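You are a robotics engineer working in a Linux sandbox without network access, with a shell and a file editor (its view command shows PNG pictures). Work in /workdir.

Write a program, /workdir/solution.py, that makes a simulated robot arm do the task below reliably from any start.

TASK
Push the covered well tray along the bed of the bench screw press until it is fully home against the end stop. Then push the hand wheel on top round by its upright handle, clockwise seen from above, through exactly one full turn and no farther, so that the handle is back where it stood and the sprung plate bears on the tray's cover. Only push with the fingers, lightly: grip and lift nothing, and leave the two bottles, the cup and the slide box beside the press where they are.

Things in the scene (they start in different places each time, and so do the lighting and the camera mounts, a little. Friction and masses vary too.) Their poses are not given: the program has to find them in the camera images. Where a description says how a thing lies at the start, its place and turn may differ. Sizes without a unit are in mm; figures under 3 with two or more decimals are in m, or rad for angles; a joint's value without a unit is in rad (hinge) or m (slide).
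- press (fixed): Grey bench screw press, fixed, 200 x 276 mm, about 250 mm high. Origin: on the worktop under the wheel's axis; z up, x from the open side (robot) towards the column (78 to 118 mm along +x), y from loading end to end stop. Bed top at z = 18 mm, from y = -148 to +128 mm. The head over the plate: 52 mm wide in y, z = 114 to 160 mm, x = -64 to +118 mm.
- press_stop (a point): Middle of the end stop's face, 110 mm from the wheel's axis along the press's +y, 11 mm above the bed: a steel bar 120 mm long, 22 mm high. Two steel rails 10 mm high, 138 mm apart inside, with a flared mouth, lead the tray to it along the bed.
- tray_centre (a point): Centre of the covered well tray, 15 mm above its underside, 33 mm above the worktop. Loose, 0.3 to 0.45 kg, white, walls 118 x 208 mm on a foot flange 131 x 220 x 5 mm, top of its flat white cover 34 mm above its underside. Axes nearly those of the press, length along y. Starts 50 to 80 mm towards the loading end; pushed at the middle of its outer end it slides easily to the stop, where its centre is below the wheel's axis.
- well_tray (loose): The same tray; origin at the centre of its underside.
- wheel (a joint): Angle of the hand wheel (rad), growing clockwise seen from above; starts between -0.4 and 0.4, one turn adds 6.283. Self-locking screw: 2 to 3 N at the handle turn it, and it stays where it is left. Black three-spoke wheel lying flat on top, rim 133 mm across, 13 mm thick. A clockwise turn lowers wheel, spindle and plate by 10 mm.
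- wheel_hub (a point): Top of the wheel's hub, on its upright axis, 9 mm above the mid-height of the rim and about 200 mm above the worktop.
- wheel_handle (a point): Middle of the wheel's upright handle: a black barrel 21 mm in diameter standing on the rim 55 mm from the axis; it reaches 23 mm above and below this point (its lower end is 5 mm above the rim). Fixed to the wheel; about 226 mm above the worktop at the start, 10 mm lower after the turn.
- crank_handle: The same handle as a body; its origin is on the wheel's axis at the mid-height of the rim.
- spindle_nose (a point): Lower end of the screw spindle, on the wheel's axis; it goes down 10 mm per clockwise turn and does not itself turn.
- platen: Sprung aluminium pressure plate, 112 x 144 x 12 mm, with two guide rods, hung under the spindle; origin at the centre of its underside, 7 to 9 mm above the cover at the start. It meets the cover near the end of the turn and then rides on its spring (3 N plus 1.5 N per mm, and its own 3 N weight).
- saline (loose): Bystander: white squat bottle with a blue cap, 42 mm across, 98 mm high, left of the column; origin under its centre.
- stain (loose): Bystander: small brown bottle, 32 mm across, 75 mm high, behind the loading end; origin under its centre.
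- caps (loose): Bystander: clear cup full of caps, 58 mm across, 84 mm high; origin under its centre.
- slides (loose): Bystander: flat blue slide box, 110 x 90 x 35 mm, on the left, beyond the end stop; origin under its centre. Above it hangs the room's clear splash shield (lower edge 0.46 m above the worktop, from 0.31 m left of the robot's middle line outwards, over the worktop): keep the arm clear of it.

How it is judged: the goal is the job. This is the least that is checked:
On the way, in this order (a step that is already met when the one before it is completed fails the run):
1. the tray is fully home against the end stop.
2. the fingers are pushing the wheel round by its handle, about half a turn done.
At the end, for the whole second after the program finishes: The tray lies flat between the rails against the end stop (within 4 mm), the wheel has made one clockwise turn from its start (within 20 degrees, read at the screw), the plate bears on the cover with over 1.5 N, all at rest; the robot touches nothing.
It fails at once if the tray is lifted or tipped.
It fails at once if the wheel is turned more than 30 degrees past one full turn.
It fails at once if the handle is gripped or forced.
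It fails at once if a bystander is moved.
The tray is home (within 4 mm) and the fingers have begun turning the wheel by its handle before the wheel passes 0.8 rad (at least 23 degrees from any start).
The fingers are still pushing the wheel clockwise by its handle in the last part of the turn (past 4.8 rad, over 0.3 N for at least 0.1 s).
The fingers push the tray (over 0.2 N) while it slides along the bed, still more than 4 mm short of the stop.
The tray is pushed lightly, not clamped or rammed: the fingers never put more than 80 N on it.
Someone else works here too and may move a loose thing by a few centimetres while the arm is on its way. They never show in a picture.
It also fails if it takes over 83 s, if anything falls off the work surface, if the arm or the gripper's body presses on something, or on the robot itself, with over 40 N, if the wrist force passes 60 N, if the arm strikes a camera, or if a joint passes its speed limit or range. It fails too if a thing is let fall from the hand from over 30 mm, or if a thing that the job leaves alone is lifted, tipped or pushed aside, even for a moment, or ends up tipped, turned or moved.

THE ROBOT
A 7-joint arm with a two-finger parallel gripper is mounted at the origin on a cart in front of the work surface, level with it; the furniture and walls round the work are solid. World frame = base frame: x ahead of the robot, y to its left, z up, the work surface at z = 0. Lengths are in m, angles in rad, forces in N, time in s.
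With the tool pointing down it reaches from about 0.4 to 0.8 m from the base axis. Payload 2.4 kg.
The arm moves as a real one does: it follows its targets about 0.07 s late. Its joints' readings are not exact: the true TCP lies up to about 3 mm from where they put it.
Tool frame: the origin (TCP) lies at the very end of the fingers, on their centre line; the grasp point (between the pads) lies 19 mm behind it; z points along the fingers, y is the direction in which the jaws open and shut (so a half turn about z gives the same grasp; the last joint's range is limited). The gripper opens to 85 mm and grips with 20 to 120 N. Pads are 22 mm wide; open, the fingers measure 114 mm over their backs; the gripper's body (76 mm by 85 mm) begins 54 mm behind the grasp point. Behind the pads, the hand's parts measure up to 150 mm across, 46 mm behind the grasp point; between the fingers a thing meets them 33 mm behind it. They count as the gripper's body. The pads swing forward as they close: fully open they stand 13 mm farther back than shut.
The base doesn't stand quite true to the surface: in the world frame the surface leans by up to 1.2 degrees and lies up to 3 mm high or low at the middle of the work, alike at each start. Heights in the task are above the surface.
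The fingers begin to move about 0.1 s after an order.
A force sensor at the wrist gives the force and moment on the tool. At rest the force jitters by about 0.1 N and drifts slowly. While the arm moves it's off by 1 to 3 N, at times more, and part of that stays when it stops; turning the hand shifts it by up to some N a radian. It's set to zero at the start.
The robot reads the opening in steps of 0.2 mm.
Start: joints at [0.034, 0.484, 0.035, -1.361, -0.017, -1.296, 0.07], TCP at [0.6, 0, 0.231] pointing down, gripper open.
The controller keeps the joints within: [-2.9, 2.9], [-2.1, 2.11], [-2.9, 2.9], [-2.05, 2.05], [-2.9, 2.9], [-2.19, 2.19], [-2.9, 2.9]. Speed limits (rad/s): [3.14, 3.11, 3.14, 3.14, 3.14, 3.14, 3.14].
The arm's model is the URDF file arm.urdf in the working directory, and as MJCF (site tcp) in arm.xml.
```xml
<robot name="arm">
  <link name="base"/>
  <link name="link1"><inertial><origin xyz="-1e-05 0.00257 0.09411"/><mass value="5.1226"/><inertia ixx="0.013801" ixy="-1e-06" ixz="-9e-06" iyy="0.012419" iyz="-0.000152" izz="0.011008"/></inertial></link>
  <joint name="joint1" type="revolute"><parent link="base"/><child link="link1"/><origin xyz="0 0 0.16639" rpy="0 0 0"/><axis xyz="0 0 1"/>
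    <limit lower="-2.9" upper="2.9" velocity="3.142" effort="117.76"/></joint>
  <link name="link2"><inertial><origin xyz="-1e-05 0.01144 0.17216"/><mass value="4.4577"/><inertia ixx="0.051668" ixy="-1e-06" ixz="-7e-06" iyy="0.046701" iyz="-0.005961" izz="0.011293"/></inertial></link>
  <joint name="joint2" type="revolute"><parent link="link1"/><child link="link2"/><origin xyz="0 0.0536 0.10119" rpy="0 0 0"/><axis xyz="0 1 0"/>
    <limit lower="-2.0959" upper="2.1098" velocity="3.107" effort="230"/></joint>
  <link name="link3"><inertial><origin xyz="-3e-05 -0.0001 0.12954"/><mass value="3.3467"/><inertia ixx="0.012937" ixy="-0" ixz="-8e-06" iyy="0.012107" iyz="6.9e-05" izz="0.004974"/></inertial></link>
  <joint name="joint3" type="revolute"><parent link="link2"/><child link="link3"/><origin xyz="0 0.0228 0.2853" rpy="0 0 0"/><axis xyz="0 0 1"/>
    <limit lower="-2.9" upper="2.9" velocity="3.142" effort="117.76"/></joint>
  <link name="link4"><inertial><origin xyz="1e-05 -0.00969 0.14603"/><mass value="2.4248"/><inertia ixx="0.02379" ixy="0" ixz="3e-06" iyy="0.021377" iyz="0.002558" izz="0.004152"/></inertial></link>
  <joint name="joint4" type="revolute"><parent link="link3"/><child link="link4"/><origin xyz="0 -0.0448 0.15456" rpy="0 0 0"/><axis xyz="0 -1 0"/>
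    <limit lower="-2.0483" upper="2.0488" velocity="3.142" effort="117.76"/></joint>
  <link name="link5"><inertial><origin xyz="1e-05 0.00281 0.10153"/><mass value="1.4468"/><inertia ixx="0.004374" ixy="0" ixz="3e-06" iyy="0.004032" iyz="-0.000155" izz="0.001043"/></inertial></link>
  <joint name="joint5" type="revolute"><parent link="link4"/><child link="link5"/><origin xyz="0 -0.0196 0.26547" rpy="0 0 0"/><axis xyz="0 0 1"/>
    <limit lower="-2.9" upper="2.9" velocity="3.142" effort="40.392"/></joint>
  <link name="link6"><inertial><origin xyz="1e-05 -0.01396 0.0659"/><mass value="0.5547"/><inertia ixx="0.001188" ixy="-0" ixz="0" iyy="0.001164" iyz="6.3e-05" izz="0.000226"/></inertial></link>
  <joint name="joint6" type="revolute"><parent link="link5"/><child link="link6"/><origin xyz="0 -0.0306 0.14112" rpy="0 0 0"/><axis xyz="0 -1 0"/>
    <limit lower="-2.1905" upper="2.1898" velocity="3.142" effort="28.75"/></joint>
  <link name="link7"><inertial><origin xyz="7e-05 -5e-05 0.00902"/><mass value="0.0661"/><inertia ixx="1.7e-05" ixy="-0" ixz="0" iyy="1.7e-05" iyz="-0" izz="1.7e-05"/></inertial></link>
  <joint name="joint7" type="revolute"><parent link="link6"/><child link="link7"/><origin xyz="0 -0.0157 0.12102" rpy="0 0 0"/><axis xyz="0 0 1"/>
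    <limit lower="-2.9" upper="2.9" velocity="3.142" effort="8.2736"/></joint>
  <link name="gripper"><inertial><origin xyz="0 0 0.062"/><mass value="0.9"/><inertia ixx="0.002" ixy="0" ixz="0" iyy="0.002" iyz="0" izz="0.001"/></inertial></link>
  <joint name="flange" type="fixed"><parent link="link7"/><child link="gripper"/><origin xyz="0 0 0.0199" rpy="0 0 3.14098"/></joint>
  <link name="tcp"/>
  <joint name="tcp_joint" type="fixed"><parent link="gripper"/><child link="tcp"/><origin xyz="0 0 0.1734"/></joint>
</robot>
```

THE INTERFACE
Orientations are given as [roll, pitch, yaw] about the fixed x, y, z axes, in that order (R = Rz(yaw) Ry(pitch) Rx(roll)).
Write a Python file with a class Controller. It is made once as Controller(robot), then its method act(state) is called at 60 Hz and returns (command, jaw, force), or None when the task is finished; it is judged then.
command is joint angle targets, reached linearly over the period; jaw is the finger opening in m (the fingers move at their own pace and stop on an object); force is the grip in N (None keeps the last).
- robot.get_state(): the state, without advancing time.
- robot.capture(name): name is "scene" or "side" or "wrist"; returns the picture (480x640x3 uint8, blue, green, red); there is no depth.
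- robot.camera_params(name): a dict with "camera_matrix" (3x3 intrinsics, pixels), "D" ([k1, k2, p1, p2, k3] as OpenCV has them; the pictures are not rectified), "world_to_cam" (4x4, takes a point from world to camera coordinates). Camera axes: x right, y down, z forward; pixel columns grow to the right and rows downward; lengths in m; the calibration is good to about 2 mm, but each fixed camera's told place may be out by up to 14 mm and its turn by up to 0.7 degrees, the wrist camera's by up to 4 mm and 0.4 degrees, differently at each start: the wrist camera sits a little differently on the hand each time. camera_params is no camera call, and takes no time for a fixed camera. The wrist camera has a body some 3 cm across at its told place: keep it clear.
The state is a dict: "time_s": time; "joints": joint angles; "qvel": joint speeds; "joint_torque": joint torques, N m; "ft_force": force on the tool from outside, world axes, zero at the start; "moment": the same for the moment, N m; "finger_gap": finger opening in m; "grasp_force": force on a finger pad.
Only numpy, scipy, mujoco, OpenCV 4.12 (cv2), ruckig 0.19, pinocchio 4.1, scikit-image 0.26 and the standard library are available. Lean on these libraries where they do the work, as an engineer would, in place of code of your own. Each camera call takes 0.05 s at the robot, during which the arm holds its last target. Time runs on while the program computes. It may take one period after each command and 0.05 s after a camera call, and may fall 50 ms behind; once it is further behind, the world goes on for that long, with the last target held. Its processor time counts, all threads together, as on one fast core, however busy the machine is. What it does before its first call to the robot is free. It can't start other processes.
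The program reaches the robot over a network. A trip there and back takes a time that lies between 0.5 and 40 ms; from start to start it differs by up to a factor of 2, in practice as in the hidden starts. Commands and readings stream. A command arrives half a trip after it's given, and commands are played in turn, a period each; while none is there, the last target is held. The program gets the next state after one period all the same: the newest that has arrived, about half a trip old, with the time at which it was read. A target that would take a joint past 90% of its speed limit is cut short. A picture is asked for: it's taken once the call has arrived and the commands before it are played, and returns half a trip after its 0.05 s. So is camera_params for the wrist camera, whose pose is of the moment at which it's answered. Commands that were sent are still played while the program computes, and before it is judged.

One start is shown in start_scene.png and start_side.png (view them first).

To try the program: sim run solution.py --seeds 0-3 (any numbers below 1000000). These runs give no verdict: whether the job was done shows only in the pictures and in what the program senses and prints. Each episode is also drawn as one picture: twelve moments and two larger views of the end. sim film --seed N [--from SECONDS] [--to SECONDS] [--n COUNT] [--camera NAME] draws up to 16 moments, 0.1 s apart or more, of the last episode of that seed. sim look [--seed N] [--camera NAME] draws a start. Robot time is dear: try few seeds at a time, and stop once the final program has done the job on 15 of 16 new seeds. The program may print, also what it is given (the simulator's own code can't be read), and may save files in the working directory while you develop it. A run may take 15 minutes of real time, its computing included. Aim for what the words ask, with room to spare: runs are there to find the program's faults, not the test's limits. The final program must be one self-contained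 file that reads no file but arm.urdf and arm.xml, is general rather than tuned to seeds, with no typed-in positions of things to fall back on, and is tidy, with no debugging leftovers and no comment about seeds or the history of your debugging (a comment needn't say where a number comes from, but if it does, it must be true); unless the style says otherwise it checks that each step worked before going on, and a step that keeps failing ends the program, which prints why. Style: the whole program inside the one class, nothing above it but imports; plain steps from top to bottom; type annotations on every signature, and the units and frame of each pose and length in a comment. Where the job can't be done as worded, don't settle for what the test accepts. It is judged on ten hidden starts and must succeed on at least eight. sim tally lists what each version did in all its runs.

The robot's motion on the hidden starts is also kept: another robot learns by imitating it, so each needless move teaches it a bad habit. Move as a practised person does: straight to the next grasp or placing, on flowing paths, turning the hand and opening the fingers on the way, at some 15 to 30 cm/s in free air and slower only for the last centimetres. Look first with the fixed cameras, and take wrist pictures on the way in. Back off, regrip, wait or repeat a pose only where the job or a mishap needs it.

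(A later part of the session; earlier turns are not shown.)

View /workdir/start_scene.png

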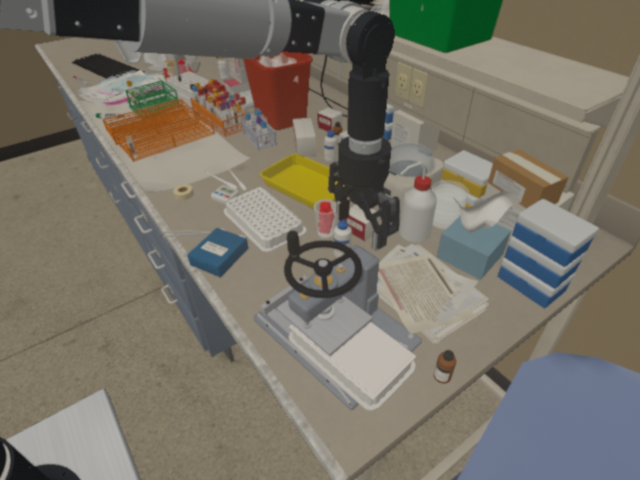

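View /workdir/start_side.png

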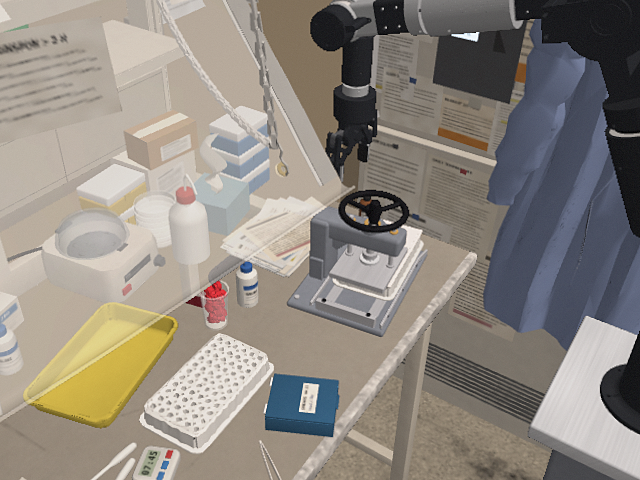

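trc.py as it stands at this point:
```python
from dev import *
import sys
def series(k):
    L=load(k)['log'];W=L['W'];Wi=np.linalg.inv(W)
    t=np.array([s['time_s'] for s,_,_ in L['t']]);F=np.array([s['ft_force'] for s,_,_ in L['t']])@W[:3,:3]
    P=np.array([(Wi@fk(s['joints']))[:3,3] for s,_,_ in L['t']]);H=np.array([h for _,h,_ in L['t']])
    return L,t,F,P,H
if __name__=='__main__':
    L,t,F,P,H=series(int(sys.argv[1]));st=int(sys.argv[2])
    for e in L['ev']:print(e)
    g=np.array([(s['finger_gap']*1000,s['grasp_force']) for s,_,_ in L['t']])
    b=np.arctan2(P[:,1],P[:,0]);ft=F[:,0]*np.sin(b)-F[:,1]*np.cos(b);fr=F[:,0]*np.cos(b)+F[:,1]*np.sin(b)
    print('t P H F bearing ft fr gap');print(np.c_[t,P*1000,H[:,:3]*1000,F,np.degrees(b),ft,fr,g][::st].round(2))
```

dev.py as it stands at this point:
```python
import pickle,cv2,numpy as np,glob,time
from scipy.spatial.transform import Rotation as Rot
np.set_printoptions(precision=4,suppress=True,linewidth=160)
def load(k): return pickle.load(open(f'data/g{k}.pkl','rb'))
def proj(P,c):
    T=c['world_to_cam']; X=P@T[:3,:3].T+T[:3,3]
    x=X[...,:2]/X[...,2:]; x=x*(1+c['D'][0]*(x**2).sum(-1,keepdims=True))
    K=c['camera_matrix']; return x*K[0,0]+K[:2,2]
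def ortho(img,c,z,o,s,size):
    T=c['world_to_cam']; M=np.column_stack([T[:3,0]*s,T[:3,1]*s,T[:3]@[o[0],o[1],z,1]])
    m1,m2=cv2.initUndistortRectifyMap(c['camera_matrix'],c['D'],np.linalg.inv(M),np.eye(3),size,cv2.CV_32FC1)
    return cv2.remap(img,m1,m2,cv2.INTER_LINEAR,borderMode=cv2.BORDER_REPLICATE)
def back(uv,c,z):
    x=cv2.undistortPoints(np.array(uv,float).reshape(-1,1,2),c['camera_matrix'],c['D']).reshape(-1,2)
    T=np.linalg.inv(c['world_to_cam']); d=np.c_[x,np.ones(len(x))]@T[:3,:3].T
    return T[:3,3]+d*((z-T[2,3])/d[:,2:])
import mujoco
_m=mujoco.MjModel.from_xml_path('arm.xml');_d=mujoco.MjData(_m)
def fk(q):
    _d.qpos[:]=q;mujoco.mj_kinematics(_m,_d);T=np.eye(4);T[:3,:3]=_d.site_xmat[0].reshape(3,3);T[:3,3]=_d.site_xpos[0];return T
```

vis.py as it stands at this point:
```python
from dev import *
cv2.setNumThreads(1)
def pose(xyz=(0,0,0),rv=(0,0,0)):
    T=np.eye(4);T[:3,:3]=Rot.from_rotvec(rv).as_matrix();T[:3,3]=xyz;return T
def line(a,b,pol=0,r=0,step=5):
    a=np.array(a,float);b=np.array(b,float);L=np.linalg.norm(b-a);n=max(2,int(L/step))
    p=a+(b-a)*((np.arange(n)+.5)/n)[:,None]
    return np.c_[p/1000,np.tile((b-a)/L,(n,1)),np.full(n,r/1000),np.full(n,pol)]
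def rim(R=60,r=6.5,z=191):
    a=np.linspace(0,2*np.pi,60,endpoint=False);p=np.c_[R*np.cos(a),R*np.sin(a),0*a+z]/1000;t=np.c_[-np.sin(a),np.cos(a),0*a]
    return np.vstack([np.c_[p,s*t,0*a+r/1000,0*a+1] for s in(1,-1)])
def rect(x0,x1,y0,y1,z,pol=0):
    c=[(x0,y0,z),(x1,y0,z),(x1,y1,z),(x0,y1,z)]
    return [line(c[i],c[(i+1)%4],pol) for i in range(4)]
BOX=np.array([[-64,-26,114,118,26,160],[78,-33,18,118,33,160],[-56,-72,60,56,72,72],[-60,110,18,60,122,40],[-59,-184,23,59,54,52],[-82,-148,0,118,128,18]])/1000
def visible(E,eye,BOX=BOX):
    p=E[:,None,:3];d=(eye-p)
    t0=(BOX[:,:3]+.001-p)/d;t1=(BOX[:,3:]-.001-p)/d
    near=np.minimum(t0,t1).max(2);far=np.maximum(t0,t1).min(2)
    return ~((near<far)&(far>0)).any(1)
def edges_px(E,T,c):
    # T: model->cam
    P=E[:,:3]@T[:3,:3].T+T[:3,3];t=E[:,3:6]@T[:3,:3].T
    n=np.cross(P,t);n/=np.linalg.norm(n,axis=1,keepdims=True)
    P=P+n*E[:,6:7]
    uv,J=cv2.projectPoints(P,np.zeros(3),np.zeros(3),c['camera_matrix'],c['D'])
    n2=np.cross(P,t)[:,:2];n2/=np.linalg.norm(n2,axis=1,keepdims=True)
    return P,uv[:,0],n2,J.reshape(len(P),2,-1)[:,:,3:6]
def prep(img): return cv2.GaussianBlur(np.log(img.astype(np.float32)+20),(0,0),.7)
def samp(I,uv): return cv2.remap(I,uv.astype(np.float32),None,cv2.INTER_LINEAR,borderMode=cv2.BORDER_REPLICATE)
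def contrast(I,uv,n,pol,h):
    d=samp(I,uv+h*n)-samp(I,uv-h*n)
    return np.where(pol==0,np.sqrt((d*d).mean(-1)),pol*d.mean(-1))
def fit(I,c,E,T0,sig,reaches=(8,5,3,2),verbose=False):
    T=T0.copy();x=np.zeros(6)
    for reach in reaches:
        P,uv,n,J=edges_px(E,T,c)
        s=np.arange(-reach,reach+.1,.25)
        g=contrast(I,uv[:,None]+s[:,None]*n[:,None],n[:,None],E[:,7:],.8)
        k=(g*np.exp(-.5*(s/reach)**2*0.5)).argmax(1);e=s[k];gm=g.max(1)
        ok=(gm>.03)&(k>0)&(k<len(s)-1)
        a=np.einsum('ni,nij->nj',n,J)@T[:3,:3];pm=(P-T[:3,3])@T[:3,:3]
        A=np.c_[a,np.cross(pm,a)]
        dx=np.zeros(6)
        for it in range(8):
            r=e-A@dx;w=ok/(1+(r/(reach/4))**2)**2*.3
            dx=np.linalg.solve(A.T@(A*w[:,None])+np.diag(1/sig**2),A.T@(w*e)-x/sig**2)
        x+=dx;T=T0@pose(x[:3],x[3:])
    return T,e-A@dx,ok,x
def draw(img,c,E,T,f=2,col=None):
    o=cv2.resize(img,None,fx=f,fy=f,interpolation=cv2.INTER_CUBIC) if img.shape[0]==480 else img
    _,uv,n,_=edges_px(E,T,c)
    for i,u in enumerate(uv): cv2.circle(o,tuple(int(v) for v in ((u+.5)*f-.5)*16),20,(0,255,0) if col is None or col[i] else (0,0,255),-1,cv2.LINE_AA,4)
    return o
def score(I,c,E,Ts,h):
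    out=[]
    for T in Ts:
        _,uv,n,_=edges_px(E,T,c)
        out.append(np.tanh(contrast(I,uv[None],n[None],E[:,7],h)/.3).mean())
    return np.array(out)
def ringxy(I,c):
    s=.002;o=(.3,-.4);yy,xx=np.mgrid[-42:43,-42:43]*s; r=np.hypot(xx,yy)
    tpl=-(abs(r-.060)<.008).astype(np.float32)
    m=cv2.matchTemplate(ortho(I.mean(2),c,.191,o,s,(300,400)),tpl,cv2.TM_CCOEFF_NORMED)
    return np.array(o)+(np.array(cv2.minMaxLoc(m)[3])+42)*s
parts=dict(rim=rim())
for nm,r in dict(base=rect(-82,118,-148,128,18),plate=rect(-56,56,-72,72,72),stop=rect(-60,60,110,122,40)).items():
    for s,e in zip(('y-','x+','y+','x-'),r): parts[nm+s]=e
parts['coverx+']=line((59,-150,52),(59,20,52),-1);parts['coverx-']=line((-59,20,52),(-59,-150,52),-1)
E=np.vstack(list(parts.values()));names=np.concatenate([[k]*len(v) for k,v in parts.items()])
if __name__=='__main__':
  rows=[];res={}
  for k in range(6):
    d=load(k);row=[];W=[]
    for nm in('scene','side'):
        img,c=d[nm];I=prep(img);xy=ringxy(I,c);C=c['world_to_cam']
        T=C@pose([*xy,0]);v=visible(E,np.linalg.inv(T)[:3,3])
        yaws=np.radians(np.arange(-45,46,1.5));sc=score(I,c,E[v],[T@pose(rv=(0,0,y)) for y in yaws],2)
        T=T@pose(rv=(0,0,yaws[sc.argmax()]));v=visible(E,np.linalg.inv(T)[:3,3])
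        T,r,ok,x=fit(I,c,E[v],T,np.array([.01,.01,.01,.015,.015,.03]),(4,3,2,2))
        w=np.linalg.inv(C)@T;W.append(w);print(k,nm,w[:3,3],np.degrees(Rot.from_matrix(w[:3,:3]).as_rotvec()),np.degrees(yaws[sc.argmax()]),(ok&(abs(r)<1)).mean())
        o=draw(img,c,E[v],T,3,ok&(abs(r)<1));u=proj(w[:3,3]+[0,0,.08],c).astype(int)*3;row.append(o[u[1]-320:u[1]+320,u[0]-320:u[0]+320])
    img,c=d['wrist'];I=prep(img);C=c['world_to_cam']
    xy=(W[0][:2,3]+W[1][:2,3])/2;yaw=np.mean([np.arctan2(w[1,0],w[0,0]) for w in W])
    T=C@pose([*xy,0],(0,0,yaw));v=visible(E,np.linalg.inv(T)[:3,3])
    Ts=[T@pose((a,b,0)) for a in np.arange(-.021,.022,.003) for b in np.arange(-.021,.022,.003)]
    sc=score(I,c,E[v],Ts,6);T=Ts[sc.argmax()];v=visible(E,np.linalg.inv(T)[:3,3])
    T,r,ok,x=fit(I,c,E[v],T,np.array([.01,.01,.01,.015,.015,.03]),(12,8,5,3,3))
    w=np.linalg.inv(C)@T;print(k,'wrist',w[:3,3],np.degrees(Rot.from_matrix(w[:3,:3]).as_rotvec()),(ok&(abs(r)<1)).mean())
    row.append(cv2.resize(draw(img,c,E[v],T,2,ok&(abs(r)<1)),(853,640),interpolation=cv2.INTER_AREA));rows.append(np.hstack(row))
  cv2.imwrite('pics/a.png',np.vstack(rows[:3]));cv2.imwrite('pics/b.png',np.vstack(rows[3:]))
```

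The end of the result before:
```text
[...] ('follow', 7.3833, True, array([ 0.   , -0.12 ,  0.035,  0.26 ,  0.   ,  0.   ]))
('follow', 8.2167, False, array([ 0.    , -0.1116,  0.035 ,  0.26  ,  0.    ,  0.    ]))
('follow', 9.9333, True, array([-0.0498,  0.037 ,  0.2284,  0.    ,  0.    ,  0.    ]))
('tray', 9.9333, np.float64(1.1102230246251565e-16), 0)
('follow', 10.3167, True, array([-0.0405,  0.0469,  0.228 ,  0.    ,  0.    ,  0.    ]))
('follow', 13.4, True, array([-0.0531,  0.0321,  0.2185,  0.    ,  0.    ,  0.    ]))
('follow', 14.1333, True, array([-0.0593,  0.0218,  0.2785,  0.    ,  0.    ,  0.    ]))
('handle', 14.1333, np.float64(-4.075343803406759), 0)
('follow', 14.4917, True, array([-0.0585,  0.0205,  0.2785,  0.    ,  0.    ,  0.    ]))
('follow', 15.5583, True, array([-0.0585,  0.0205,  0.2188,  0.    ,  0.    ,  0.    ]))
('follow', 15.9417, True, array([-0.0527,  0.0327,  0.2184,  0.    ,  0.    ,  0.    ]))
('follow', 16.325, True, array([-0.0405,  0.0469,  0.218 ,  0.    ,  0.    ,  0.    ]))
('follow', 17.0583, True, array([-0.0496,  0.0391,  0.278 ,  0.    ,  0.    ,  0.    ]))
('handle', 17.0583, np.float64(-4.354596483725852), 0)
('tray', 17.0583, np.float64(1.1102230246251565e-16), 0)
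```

```bash
cd /workdir; sed -n 1,300p solution.py; awk 'length>120' solution.py
```

View /workdir/pics/film_14_20.png

```text
from collections.abc import Generator
from typing import Any

import cv2
import mujoco
import numpy as np
from ruckig import InputParameter, Ruckig, Trajectory
from scipy.interpolate import BPoly
from scipy.optimize import brentq
from scipy.spatial.transform import Rotation


class Controller:
    """Pushes the tray home with the shut fingers, then pushes the wheel round once.

    Units are m, rad, s and N unless a comment says mm or px. A 4x4 matrix named
    a_from_b takes points from frame b to frame a.
    Press frame: origin on the worktop under the wheel's axis, x to the column,
        y to the end stop, z up. Bearings run anticlockwise from its x axis.
    Hand pose: six numbers in the press frame, the TCP's position (m) and the
        rotation vector (rad) that turns the hand from pointing straight down.
    Edges: one row per outline point in the part's own frame: position (m), unit
        tangent, radius of the rod it outlines (m), and whether the picture is
        brighter (+1), darker (-1) or either (0) to the right of the tangent.
    View: a camera's parameters together with its picture.
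    """

    Command = tuple[np.ndarray, float, float]
    View = dict[str, np.ndarray]

    PERIOD = 1 / 60  # s
    TRIES = 3

    # The press and the tray: m, press frame.
    RIM_Z = 0.191  # mid-height of the rim before the turn
    HANDLE_Z = 0.226  # middle of the handle before the turn
    HANDLE_ORBIT = 0.055  # wheel's axis to handle's axis
    HANDLE_RADIUS = 0.0105
    LEAD = 0.010  # drop of the wheel per turn
    HOME_Y = -0.114  # the TCP when the leaning fingers hold the tray against the stop

    # The shut fingertips: half sizes in m along the tool's x and y.
    TIP = np.array([0.0103, 0.0073])

    # The hand's path: m and rad, press frame.
    PUSH_Z = 0.035  # between the tray's flange and its cover
    PUSH_TILT = 0.26  # leans the gripper's body away from the wheel
    LOOK_Z = 0.105  # where the wrist camera checks the tray on the way down
    STAND_OFF = 0.030  # the fingers come down this far behind the tray
    SEAT_ZONE = 0.006  # the stop is felt for within this of where it was seen
    FINGER_ORBIT = 0.062  # outside the handle's orbit, so that friction cannot wedge it
    RUN_UP = 0.22  # arc between joining the orbit and meeting the handle

    # Speeds in m/s, forces in N.
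    FREE_SPEED = 0.25
    TURN_SPEED = 0.13
    PUSH_SPEED = 0.07
    TOUCH_SPEED = 0.045
    SEAT_SPEED = 0.010
    SEAT_FORCE = 4.5
    BUMP_FORCE = 15.0
    GRIP_FORCE = 20.0

    # What counts as done.
    TRAY_TOLERANCE = 0.003  # m along the bed
    TURN_TOLERANCE = np.radians(8)  # rad

    def __init__(self, robot: Any) -> None:
        cv2.setNumThreads(1)
        self.robot = robot
        self.model = mujoco.MjModel.from_xml_path("arm.xml")
        self.data = mujoco.MjData(self.model)
        self.state = robot.get_state()
        self.joints = np.array(self.state["joints"])  # rad, the last target sent
        self.posture = self.joints.copy()  # rad, which the elbow stays near
        self.hand = np.zeros(6)  # hand pose of the last target
        self.speed = 0.0  # m/s along the path
        self.world_from_press = np.eye(4)
        self.wrist_from_tool = np.eye(4)
        self.camera_from_press: dict[str, np.ndarray] = {}  # for each fixed camera
        self.lenses: dict[str, dict[str, np.ndarray]] = {}
        self.steps = self.job()

    def act(self, state: dict[str, Any]) -> Command | None:
        self.state = state
        try:
            return next(self.steps, None)
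        except RuntimeError as reason:
            print(f"Stopped: {reason}.")
            return None

    # ---------------------------------------------------------------- the job

    def job(self) -> Generator[Command, None, None]:
        # 1. Find the press, the handle and the tray.
        views = self.find_press()
        start = self.see_handle(views, np.radians(np.arange(0, 360, 3)), None)  # bearing, rad
        tray = self.see_tray(views["scene"], self.camera_from_press["scene"])  # m from home

        # 2. Push the tray home, and see on reaching the handle that it is still there.
        for _ in range(self.TRIES):
            if not (yield from self.push_tray(tray)):
                yield from self.lift_away(np.array([0, -0.02, 0.10]))  # m, press frame
                continue
            yield from self.rise_to_handle(start)
            tray = self.see_tray(self.look("scene"), self.camera_from_press["scene"])
            if tray > -self.TRAY_TOLERANCE:
                break
        else:
            raise RuntimeError("the tray does not seat against the end stop")

        # 3. Push the wheel round, and see how far it has gone.
        turned = 0.0  # rad, clockwise
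        for attempt in range(self.TRIES):
            if attempt > 0:
                yield from self.drop_behind_handle(start, turned)
            yield from self.turn_wheel(start, turned)
            views = {name: self.look(name) for name in self.camera_from_press}
            bearings = start - np.radians(np.arange(-30, 420, 3))  # rad, press frame
            turned = start - self.see_handle(views, bearings, start)
            if turned > 2 * np.pi - self.TURN_TOLERANCE:
                break

        # 4. Check the result.
        tray = self.see_tray(views["scene"], self.camera_from_press["scene"])
        result = f"wheel turned {np.degrees(turned):.0f} degrees, tray {1000 * abs(tray):.1f} mm from the stop"
        if abs(turned - 2 * np.pi) > self.TURN_TOLERANCE or tray < -self.TRAY_TOLERANCE:
            raise RuntimeError(f"the job is not done: {result}")
        print(f"Done: {result}.")

    def find_press(self) -> dict[str, View]:
        """Places the press with the fixed cameras, then exactly with the wrist camera."""
        self.lenses = {name: self.robot.camera_params(name) for name in ("scene", "side", "wrist")}
        world_from_tool = self.tool_pose(self.joints)
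        for _ in range(self.TRIES):
            views = {name: self.look(name) for name in ("scene", "side")}
            wrist = self.look("wrist")

            # Each fixed camera: the ring of the wheel, then the press's turn and lean about it.
            leans, yaws = np.radians([-1.2, 0, 1.2]), np.radians(np.arange(-45, 46, 1.5))  # rad, world frame
            hub_from_press = self.grid(0, 0, 0, leans, leans, yaws) @ self.transform([0, 0, -self.RIM_Z, 0, 0, 0])
            rough, shares = [], []  # each camera's world_from_press and share of matched edges
            for name, view in views.items():
                camera_from_hub = view["world_to_cam"] @ self.transform([*self.see_ring(view), self.RIM_Z, 0, 0, 0])
                self.camera_from_press[name], share = self.see_press(view, camera_from_hub @ hub_from_press, 2, 0.01)
                rough.append(np.linalg.inv(view["world_to_cam"]) @ self.camera_from_press[name])
                shares.append(share)

            # The wrist camera's true seat on the hand, from the finger pads in its picture.
            pads = self.pad_edges(self.state["finger_gap"])
            steps = np.arange(-0.005, 0.0051, 0.001)  # m, tool frame
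            seats = wrist["world_to_cam"] @ world_from_tool @ self.grid(steps, steps, steps[1::2], 0, 0, 0)
            guess = seats[self.score(wrist, pads, seats, 3).argmax()]
            self.wrist_from_tool, share = self.fit(wrist, pads, guess, 0.003, 0.002, (6, 4, 3, 2))
            wrist_from_world = self.wrist_from_tool @ np.linalg.inv(world_from_tool)
            shares.append(share)

            # The press in the wrist picture, near where the fixed cameras put it.
            turn = Rotation.from_matrix(np.array(rough)[:, :3, :3]).mean().as_rotvec()  # rad, world frame
            guess = wrist_from_world @ self.transform([*np.mean(rough, axis=0)[:2, 3], 0, *turn])
            steps = np.arange(-0.033, 0.0331, 0.003)  # m, press frame
            pose, share = self.see_press(wrist, guess @ self.grid(steps, steps, 0, 0, 0, 0), 6, 0.003)
            self.world_from_press = np.linalg.inv(wrist_from_world) @ pose
            shares.append(share)

            if min(shares) > 0.45:
                tool = np.linalg.inv(self.world_from_press) @ world_from_tool  # press frame
                self.hand = np.r_[tool[:3, 3], Rotation.from_matrix(tool[:3, :3] * [1, -1, -1]).as_rotvec()]
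                return views
        raise RuntimeError("the press cannot be made out in the pictures")

    def push_tray(self, tray: float) -> Generator[Command, None, bool]:
        """Pushes the tray from `tray` (m from home along y); true if the stop was felt."""
        def behind(y: float, z: float) -> np.ndarray:  # m, press frame -> hand pose
            return np.array([0, y, z, self.PUSH_TILT, 0, 0])

        # Out over the loading end and down, shutting the fingers and leaning the hand.
        y = self.HOME_Y + tray - self.STAND_OFF  # m, press frame
        path = self.curve(self.hand, behind(y, self.hand[2]), behind(y, self.LOOK_Z))
        if not (yield from self.follow(path, self.FREE_SPEED, 0.10)):
            return False

        # Look again, as the tray may have been moved, and swing in behind it.
        view = self.look("wrist")
        tool_from_world = np.linalg.inv(self.tool_pose(self.robot.get_state()["joints"]))
        tray = self.see_tray(view, self.wrist_from_tool @ tool_from_world @ self.world_from_press)
        touch = self.HOME_Y + min(tray, -2 * self.SEAT_ZONE)  # the TCP's y, m, press frame
        wide = touch - self.STAND_OFF
        path = self.curve(self.hand, behind(y, self.LOOK_Z - 0.015), behind(wide, self.LOOK_Z - 0.035),
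                          behind(wide, self.PUSH_Z), behind(touch - 0.004, self.PUSH_Z))
        if not (yield from self.follow(path, 0.15, self.TOUCH_SPEED)):
            return False

        # Slide it along the bed, and creep the last millimetres until the stop is felt.
        path = self.curve(self.hand, behind(self.HOME_Y - self.SEAT_ZONE, self.PUSH_Z))
        if not (yield from self.follow(path, self.PUSH_SPEED, self.SEAT_SPEED)):
            return False
        path = self.curve(self.hand, behind(self.HOME_Y + self.SEAT_ZONE, self.PUSH_Z))
        return not (yield from self.follow(path, self.SEAT_SPEED, 0, self.SEAT_FORCE))

    def rise_to_handle(self, start: float) -> Generator[Command, None, None]:
        """From the seated tray up round the rim and into the orbit, behind the handle at bearing `start`."""
        entry = self.orbit(start, np.array([-self.RUN_UP]), self.lag(start))[0]
        along = np.array([entry[1], -entry[0], 0, 0, 0, 0]) / self.FINGER_ORBIT  # clockwise tangent
        back = self.hand + [0, -0.035, 0, 0, 0, 0]
        high = np.array([entry[0] / 2, back[1], entry[2] + 0.035, self.PUSH_TILT / 2, 0, 0])
        path = self.curve(self.hand, back, high, entry - 0.07 * along + [0, 0, 0.01, 0, 0, 0], entry)
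        if not (yield from self.follow(path, self.FREE_SPEED, self.TOUCH_SPEED)):
            yield from self.lift_away(np.array([0, -0.02, 0]))
            raise RuntimeError("the hand met something on its way up to the wheel")

    def turn_wheel(self, start: float, turned: float) -> Generator[Command, None, None]:
        """Pushes the handle on from `turned` (rad past bearing `start`) to one full turn, and lets go."""
        first, last = self.lag(start - turned), self.lag(start)
        run_up = self.orbit(start, np.linspace(turned - self.RUN_UP, turned, 20), first)
        circle = self.orbit(start, np.linspace(turned, 2 * np.pi, 400), np.linspace(first, last, 400))
        if (yield from self.follow(run_up, self.TOUCH_SPEED, self.TOUCH_SPEED)):
            yield from self.follow(circle, self.TURN_SPEED, 0)
        back = np.array([-self.hand[1], self.hand[0], 0]) / self.FINGER_ORBIT  # anticlockwise tangent
        yield from self.lift_away(0.012 * back + [0, 0, 0.06])

    def drop_behind_handle(self, start: float, turned: float) -> Generator[Command, None, None]:
        """From above the wheel down into the orbit, behind a handle left `turned` (rad) past `start`."""
        entry = self.orbit(start, np.array([turned - self.RUN_UP]), self.lag(start - turned))[0]
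        above = np.r_[entry[:2], self.hand[2], entry[3:]]
        yield from self.follow(self.curve(self.hand, above), self.FREE_SPEED, 0)
        if not (yield from self.follow(self.curve(above, entry), self.PUSH_SPEED, 0)):
            yield from self.lift_away(np.array([0, 0, 0.04]))
            raise RuntimeError("the fingers cannot get down behind the handle")

    def lift_away(self, shift: np.ndarray) -> Generator[Command, None, None]:
        """Leaves a contact by `shift` (m, press frame), sideways first and then up."""
        end = self.hand + np.r_[shift, 0, 0, 0]
        path = self.curve(self.hand, np.r_[end[:2], self.hand[2:]], end)
        yield from self.follow(path, self.FREE_SPEED, 0, np.inf)

    # ----------------------------------------------------------------- motion

    def orbit(self, start: float, turned: np.ndarray, lag: float | np.ndarray) -> np.ndarray:
        """Hand poses `lag` (rad) behind a handle that is `turned` (rad) past bearing `start`."""
        bearing = start - turned + lag
        z = self.HANDLE_Z + 0.002 - self.LEAD * turned / (2 * np.pi)  # m, press frame
        return np.c_[self.FINGER_ORBIT * np.cos(bearing), self.FINGER_ORBIT * np.sin(bearing), z,
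                     np.zeros((len(turned), 3))]

    def lag(self, bearing: float) -> float:
        """Arc (rad) by which the TCP trails the handle at `bearing` when the fingertips touch it."""
        def gap(arc: float) -> float:  # rad -> m between fingertips and handle
            apart = self.HANDLE_ORBIT * np.exp(1j * bearing) - self.FINGER_ORBIT * np.exp(1j * (bearing + arc))
            return np.linalg.norm(np.maximum(np.abs([apart.real, apart.imag]) - self.TIP, 0)) - self.HANDLE_RADIUS

        return brentq(gap, 0, 1)

    @staticmethod
    def curve(*poses: np.ndarray) -> np.ndarray:
        """Hand poses along the Bezier curve that has the given hand poses as control points."""
        return BPoly(np.array(poses)[:, None], [0, 1])(np.linspace(0, 1, 200))

    def follow(self, path: np.ndarray, top_speed: float, end_speed: float,
               force_limit: float = BUMP_FORCE) -> Generator[Command, None, bool]:
        """Moves along `path` (hand poses); false if the force changed by `force_limit` and stopped it."""
        lengths = np.r_[0, np.cumsum(np.linalg.norm(np.diff(path[:, :3], axis=0), axis=1))]  # m
        request, timing = InputParameter(1), Trajectory(1)
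        request.current_velocity = [self.speed]
        request.target_position, request.target_velocity = [lengths[-1]], [end_speed]
        request.max_velocity, request.max_acceleration, request.max_jerk = [top_speed], [0.7], [6.0]
        Ruckig(1).calculate(request, timing)
        force = np.array(self.state["ft_force"])  # N, world frame
        ticks = max(1, round(timing.duration / self.PERIOD))
        for time in np.linspace(0, timing.duration, ticks + 1)[1:]:
            distance = timing.at_time(time)[0][0]
            self.hand = np.array([np.interp(distance, lengths, column) for column in path.T])
            yield self.command()
            if np.linalg.norm(self.state["ft_force"] - force) > force_limit:
                self.speed = 0.0
                return False
        self.speed = end_speed
        return True

    def command(self) -> Command:
        """Joint targets for self.hand, with the fingers shut."""
        goal = self.world_from_press @ self.transform(self.hand) * [1, -1, -1, 1]  # tool in the world frame
        jacobian = np.zeros((6, 7))
        for _ in range(3):
            tool = self.tool_pose(self.joints)
            mujoco.mj_comPos(self.model, self.data)
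            mujoco.mj_jacSite(self.model, self.data, jacobian[:3], jacobian[3:], self.model.site("tcp").id)
            error = np.r_[goal[:3, 3] - tool[:3, 3], Rotation.from_matrix(goal[:3, :3] @ tool[:3, :3].T).as_rotvec()]
            relax = 0.02 * (self.posture - self.joints)
            self.joints = self.joints + relax + np.linalg.pinv(jacobian) @ (error - jacobian @ relax)
        if np.any(np.abs(self.joints) > np.abs(self.model.jnt_range).min(axis=1) - 0.01):
            raise RuntimeError("the path leaves the arm's reach")
        return self.joints, 0.0, self.GRIP_FORCE

    def tool_pose(self, joints: np.ndarray) -> np.ndarray:
        """world_from_tool (m) at `joints` (rad)."""
        self.data.qpos[:] = joints
        mujoco.mj_kinematics(self.model, self.data)
        site = self.data.site("tcp")
        return np.r_[np.c_[site.xmat.reshape(3, 3), site.xpos], [[0, 0, 0, 1]]]
```

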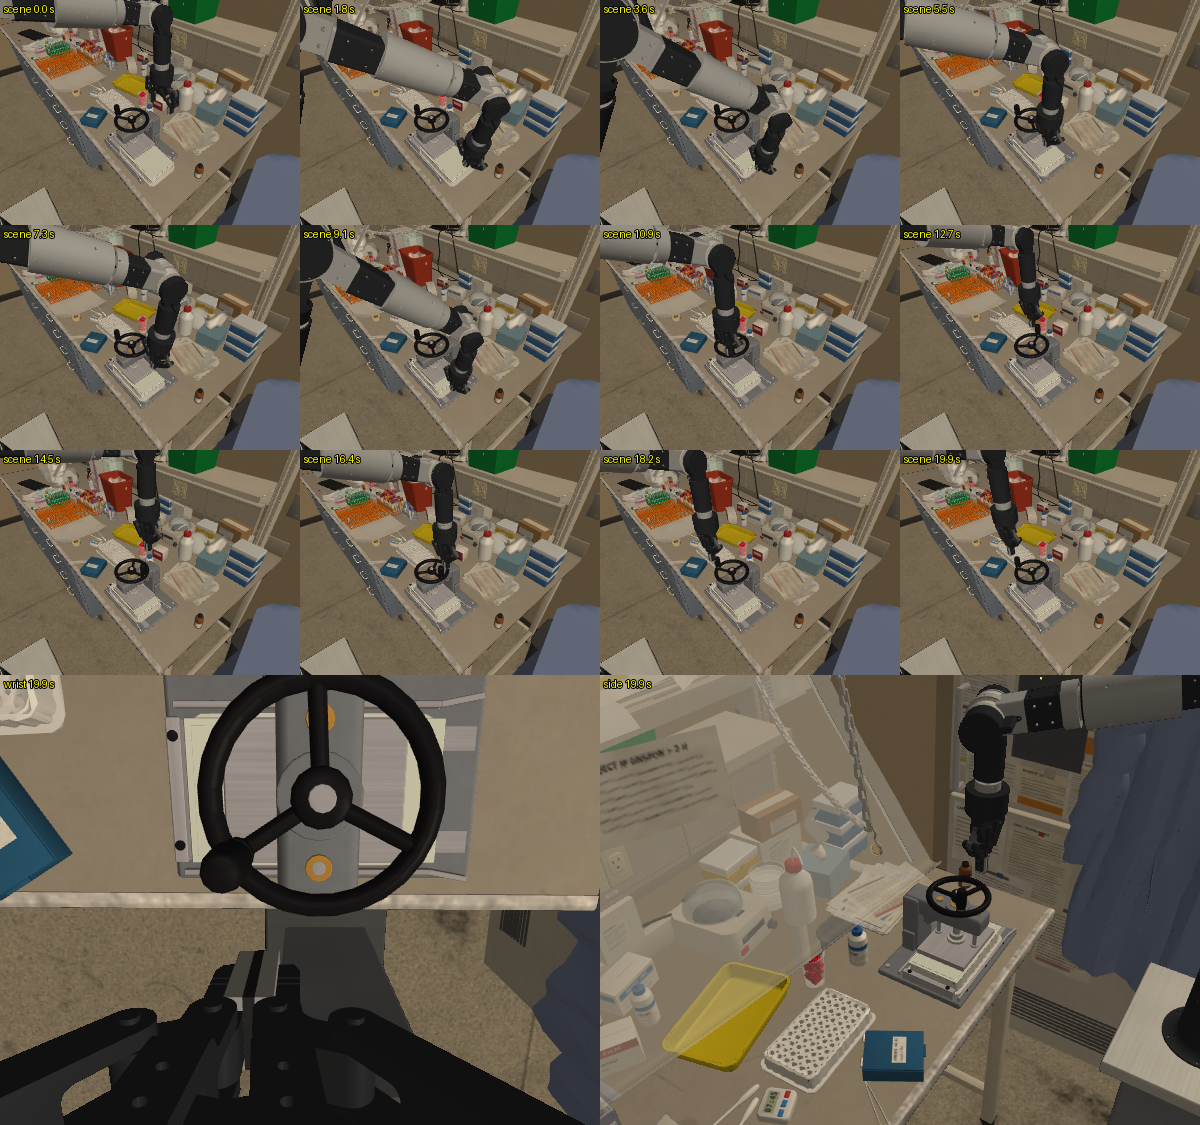

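```bash
cd /workdir; python - <<'E'
from trc import *
import dev
L,t,F,P,H=series(8)
Y=[]
for s,_,_ in L['t']:
    fk(s['joints']);Y.append(dev._d.xpos[3:].copy())
Y=np.array(Y);i=Y[:,3,1].argmax();print(t[i],Y[i],L['t'][i][0]['joints'])
tq=np.array([s['joint_torque'] for s,_,_ in L['t']]);print(np.c_[t,tq][i-30:i+30:5].round(1))
# overlay link axes with 45 mm rings on the start pictures
d=load(8);fk(d['s0']['joints']);ims=[]
for n in('scene','side'):
    im=cv2.resize(d[n][0],None,fx=3,fy=3,interpolation=cv2.INTER_CUBIC);c=d[n][1]
    for b,zs in((4,(.1,.2)),(5,(0,.07,.141))):
        R=dev._d.xmat[b].reshape(3,3);p=dev._d.xpos[b]
        for z in zs:
            a=np.linspace(0,6.28,40);Q=p+np.c_[.045*np.cos(a),.045*np.sin(a),0*a+z]@R.T
            for u in proj(Q,c): cv2.circle(im,tuple((u*3).astype(int).tolist()),2,(0,255,0),-1)
    ims.append(im[:500,300:1800])
cv2.imwrite('pics/a.png',np.vstack(ims))
E
sim film --seed 12 --from 6.2 --to 7.2 --n 4 --camera side
```

View /workdir/pics/a.png

```text
6.6917 [[0.0751 0.1084 0.5318]
 [0.1487 0.0877 0.6734]
 [0.3828 0.1781 0.5848]
 [0.516  0.2081 0.5378]
 [0.5209 0.1938 0.4167]
 [0.5206 0.1938 0.3968]] [ 0.3474  0.3864  0.0939 -1.524  -0.0307 -1.2471  0.5305]
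[[  6.2   1.9 -21.4   1.6  16.4  -1.3  -0.5   0.1]
 [  6.3   1.9 -19.6   1.9  17.7  -1.3  -0.4   0.1]
 [  6.4   2.  -11.9   3.2  22.   -1.2   0.4   0.1]
 [  6.4   1.3 -14.7   2.5  21.3  -1.3   0.3   0.1]
 [  6.5  -3.5 -22.4   1.6  18.2  -1.2   0.3  -0. ]
 [  6.6  -3.6 -24.9   1.3  18.1  -1.2   0.5  -0.2]
 [  6.7  -3.7 -26.5  -1.2  17.9  -1.5   0.3  -0.2]
 [  6.8  -4.3 -28.   -4.9  17.2  -1.7   0.1  -0.2]
 [  6.9  -3.7 -29.2  -3.9  17.9  -1.4   0.9  -0.2]
 [  6.9  -4.5 -31.4  -4.8  17.3  -1.5   0.4  -0.2]
 [  7.   -4.7 -32.6  -5.2  16.3  -1.2   0.1  -0.2]
 [  7.1  -4.6 -33.2  -5.4  15.5  -0.5  -0.3  -0.2]]
picture: /workdir/pics/part_0_12.png
```

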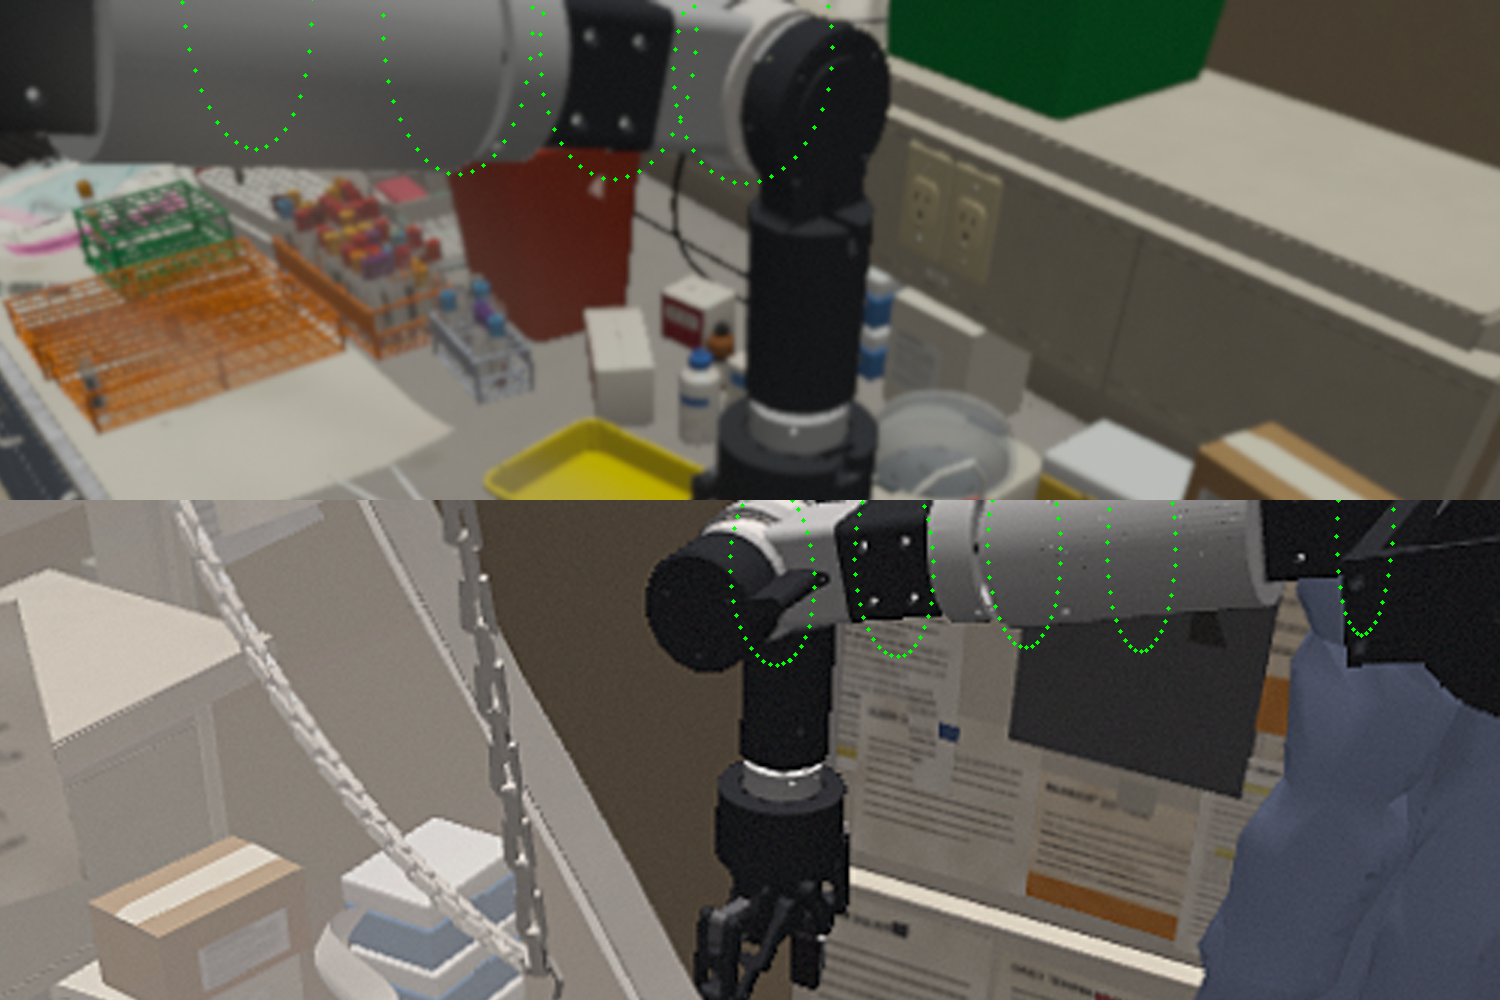

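```bash
cd /workdir; python - <<'E'
from trc import *
import dev
ims=[]
for k in (8,10,12):
  d=load(k);L=d['log'];c=dict(d['side'][1]);c['world_to_cam']=L['cp']['side']@np.linalg.inv(L['W'])
  row=[]
  for p in [p for p in L['pics'] if p[0]=='side']:
    fk(p[2]['joints']);im=cv2.resize(p[1],None,fx=4,fy=4,interpolation=cv2.INTER_CUBIC)
    R=dev._d.xmat[5].reshape(3,3);o=dev._d.xpos[6]
    for off,col in((.06,(0,255,0)),(.08,(0,255,255)),(.10,(0,0,255))):
        a=np.linspace(0,6.28,40);Q=o+np.c_[.032*np.cos(a),0*a+off,.032*np.sin(a)]@R.T
        for u in proj(Q,c): cv2.circle(im,tuple((u*4).astype(int).tolist()),2,col,-1)
    u=(proj(o,c)*4).astype(int);y0=max(0,u[1]-200);row.append(im[y0:y0+500,u[0]-500:u[0]+300])
  ims.append(np.hstack(row))
cv2.imwrite('pics/a.png',np.vstack(ims))
d=load(8);L=d['log'];c=dict(d['side'][1]);c['world_to_cam']=L['cp']['side']@np.linalg.inv(L['W'])
im=cv2.resize(d['side'][0],None,fx=2,fy=2)
for x in np.arange(.4,.8,.05):
    for y in (.31,.5,.7):
        u=(proj(np.array([x,y,.46]),c)*2).astype(int).tolist();cv2.circle(im,u,3,(0,0,255),-1);cv2.putText(im,'%.2f'%x,u,0,.4,(255,0,0))
cv2.imwrite('pics/b.png',im)
E
```

View /workdir/pics/a.png

View /workdir/pics/b.png

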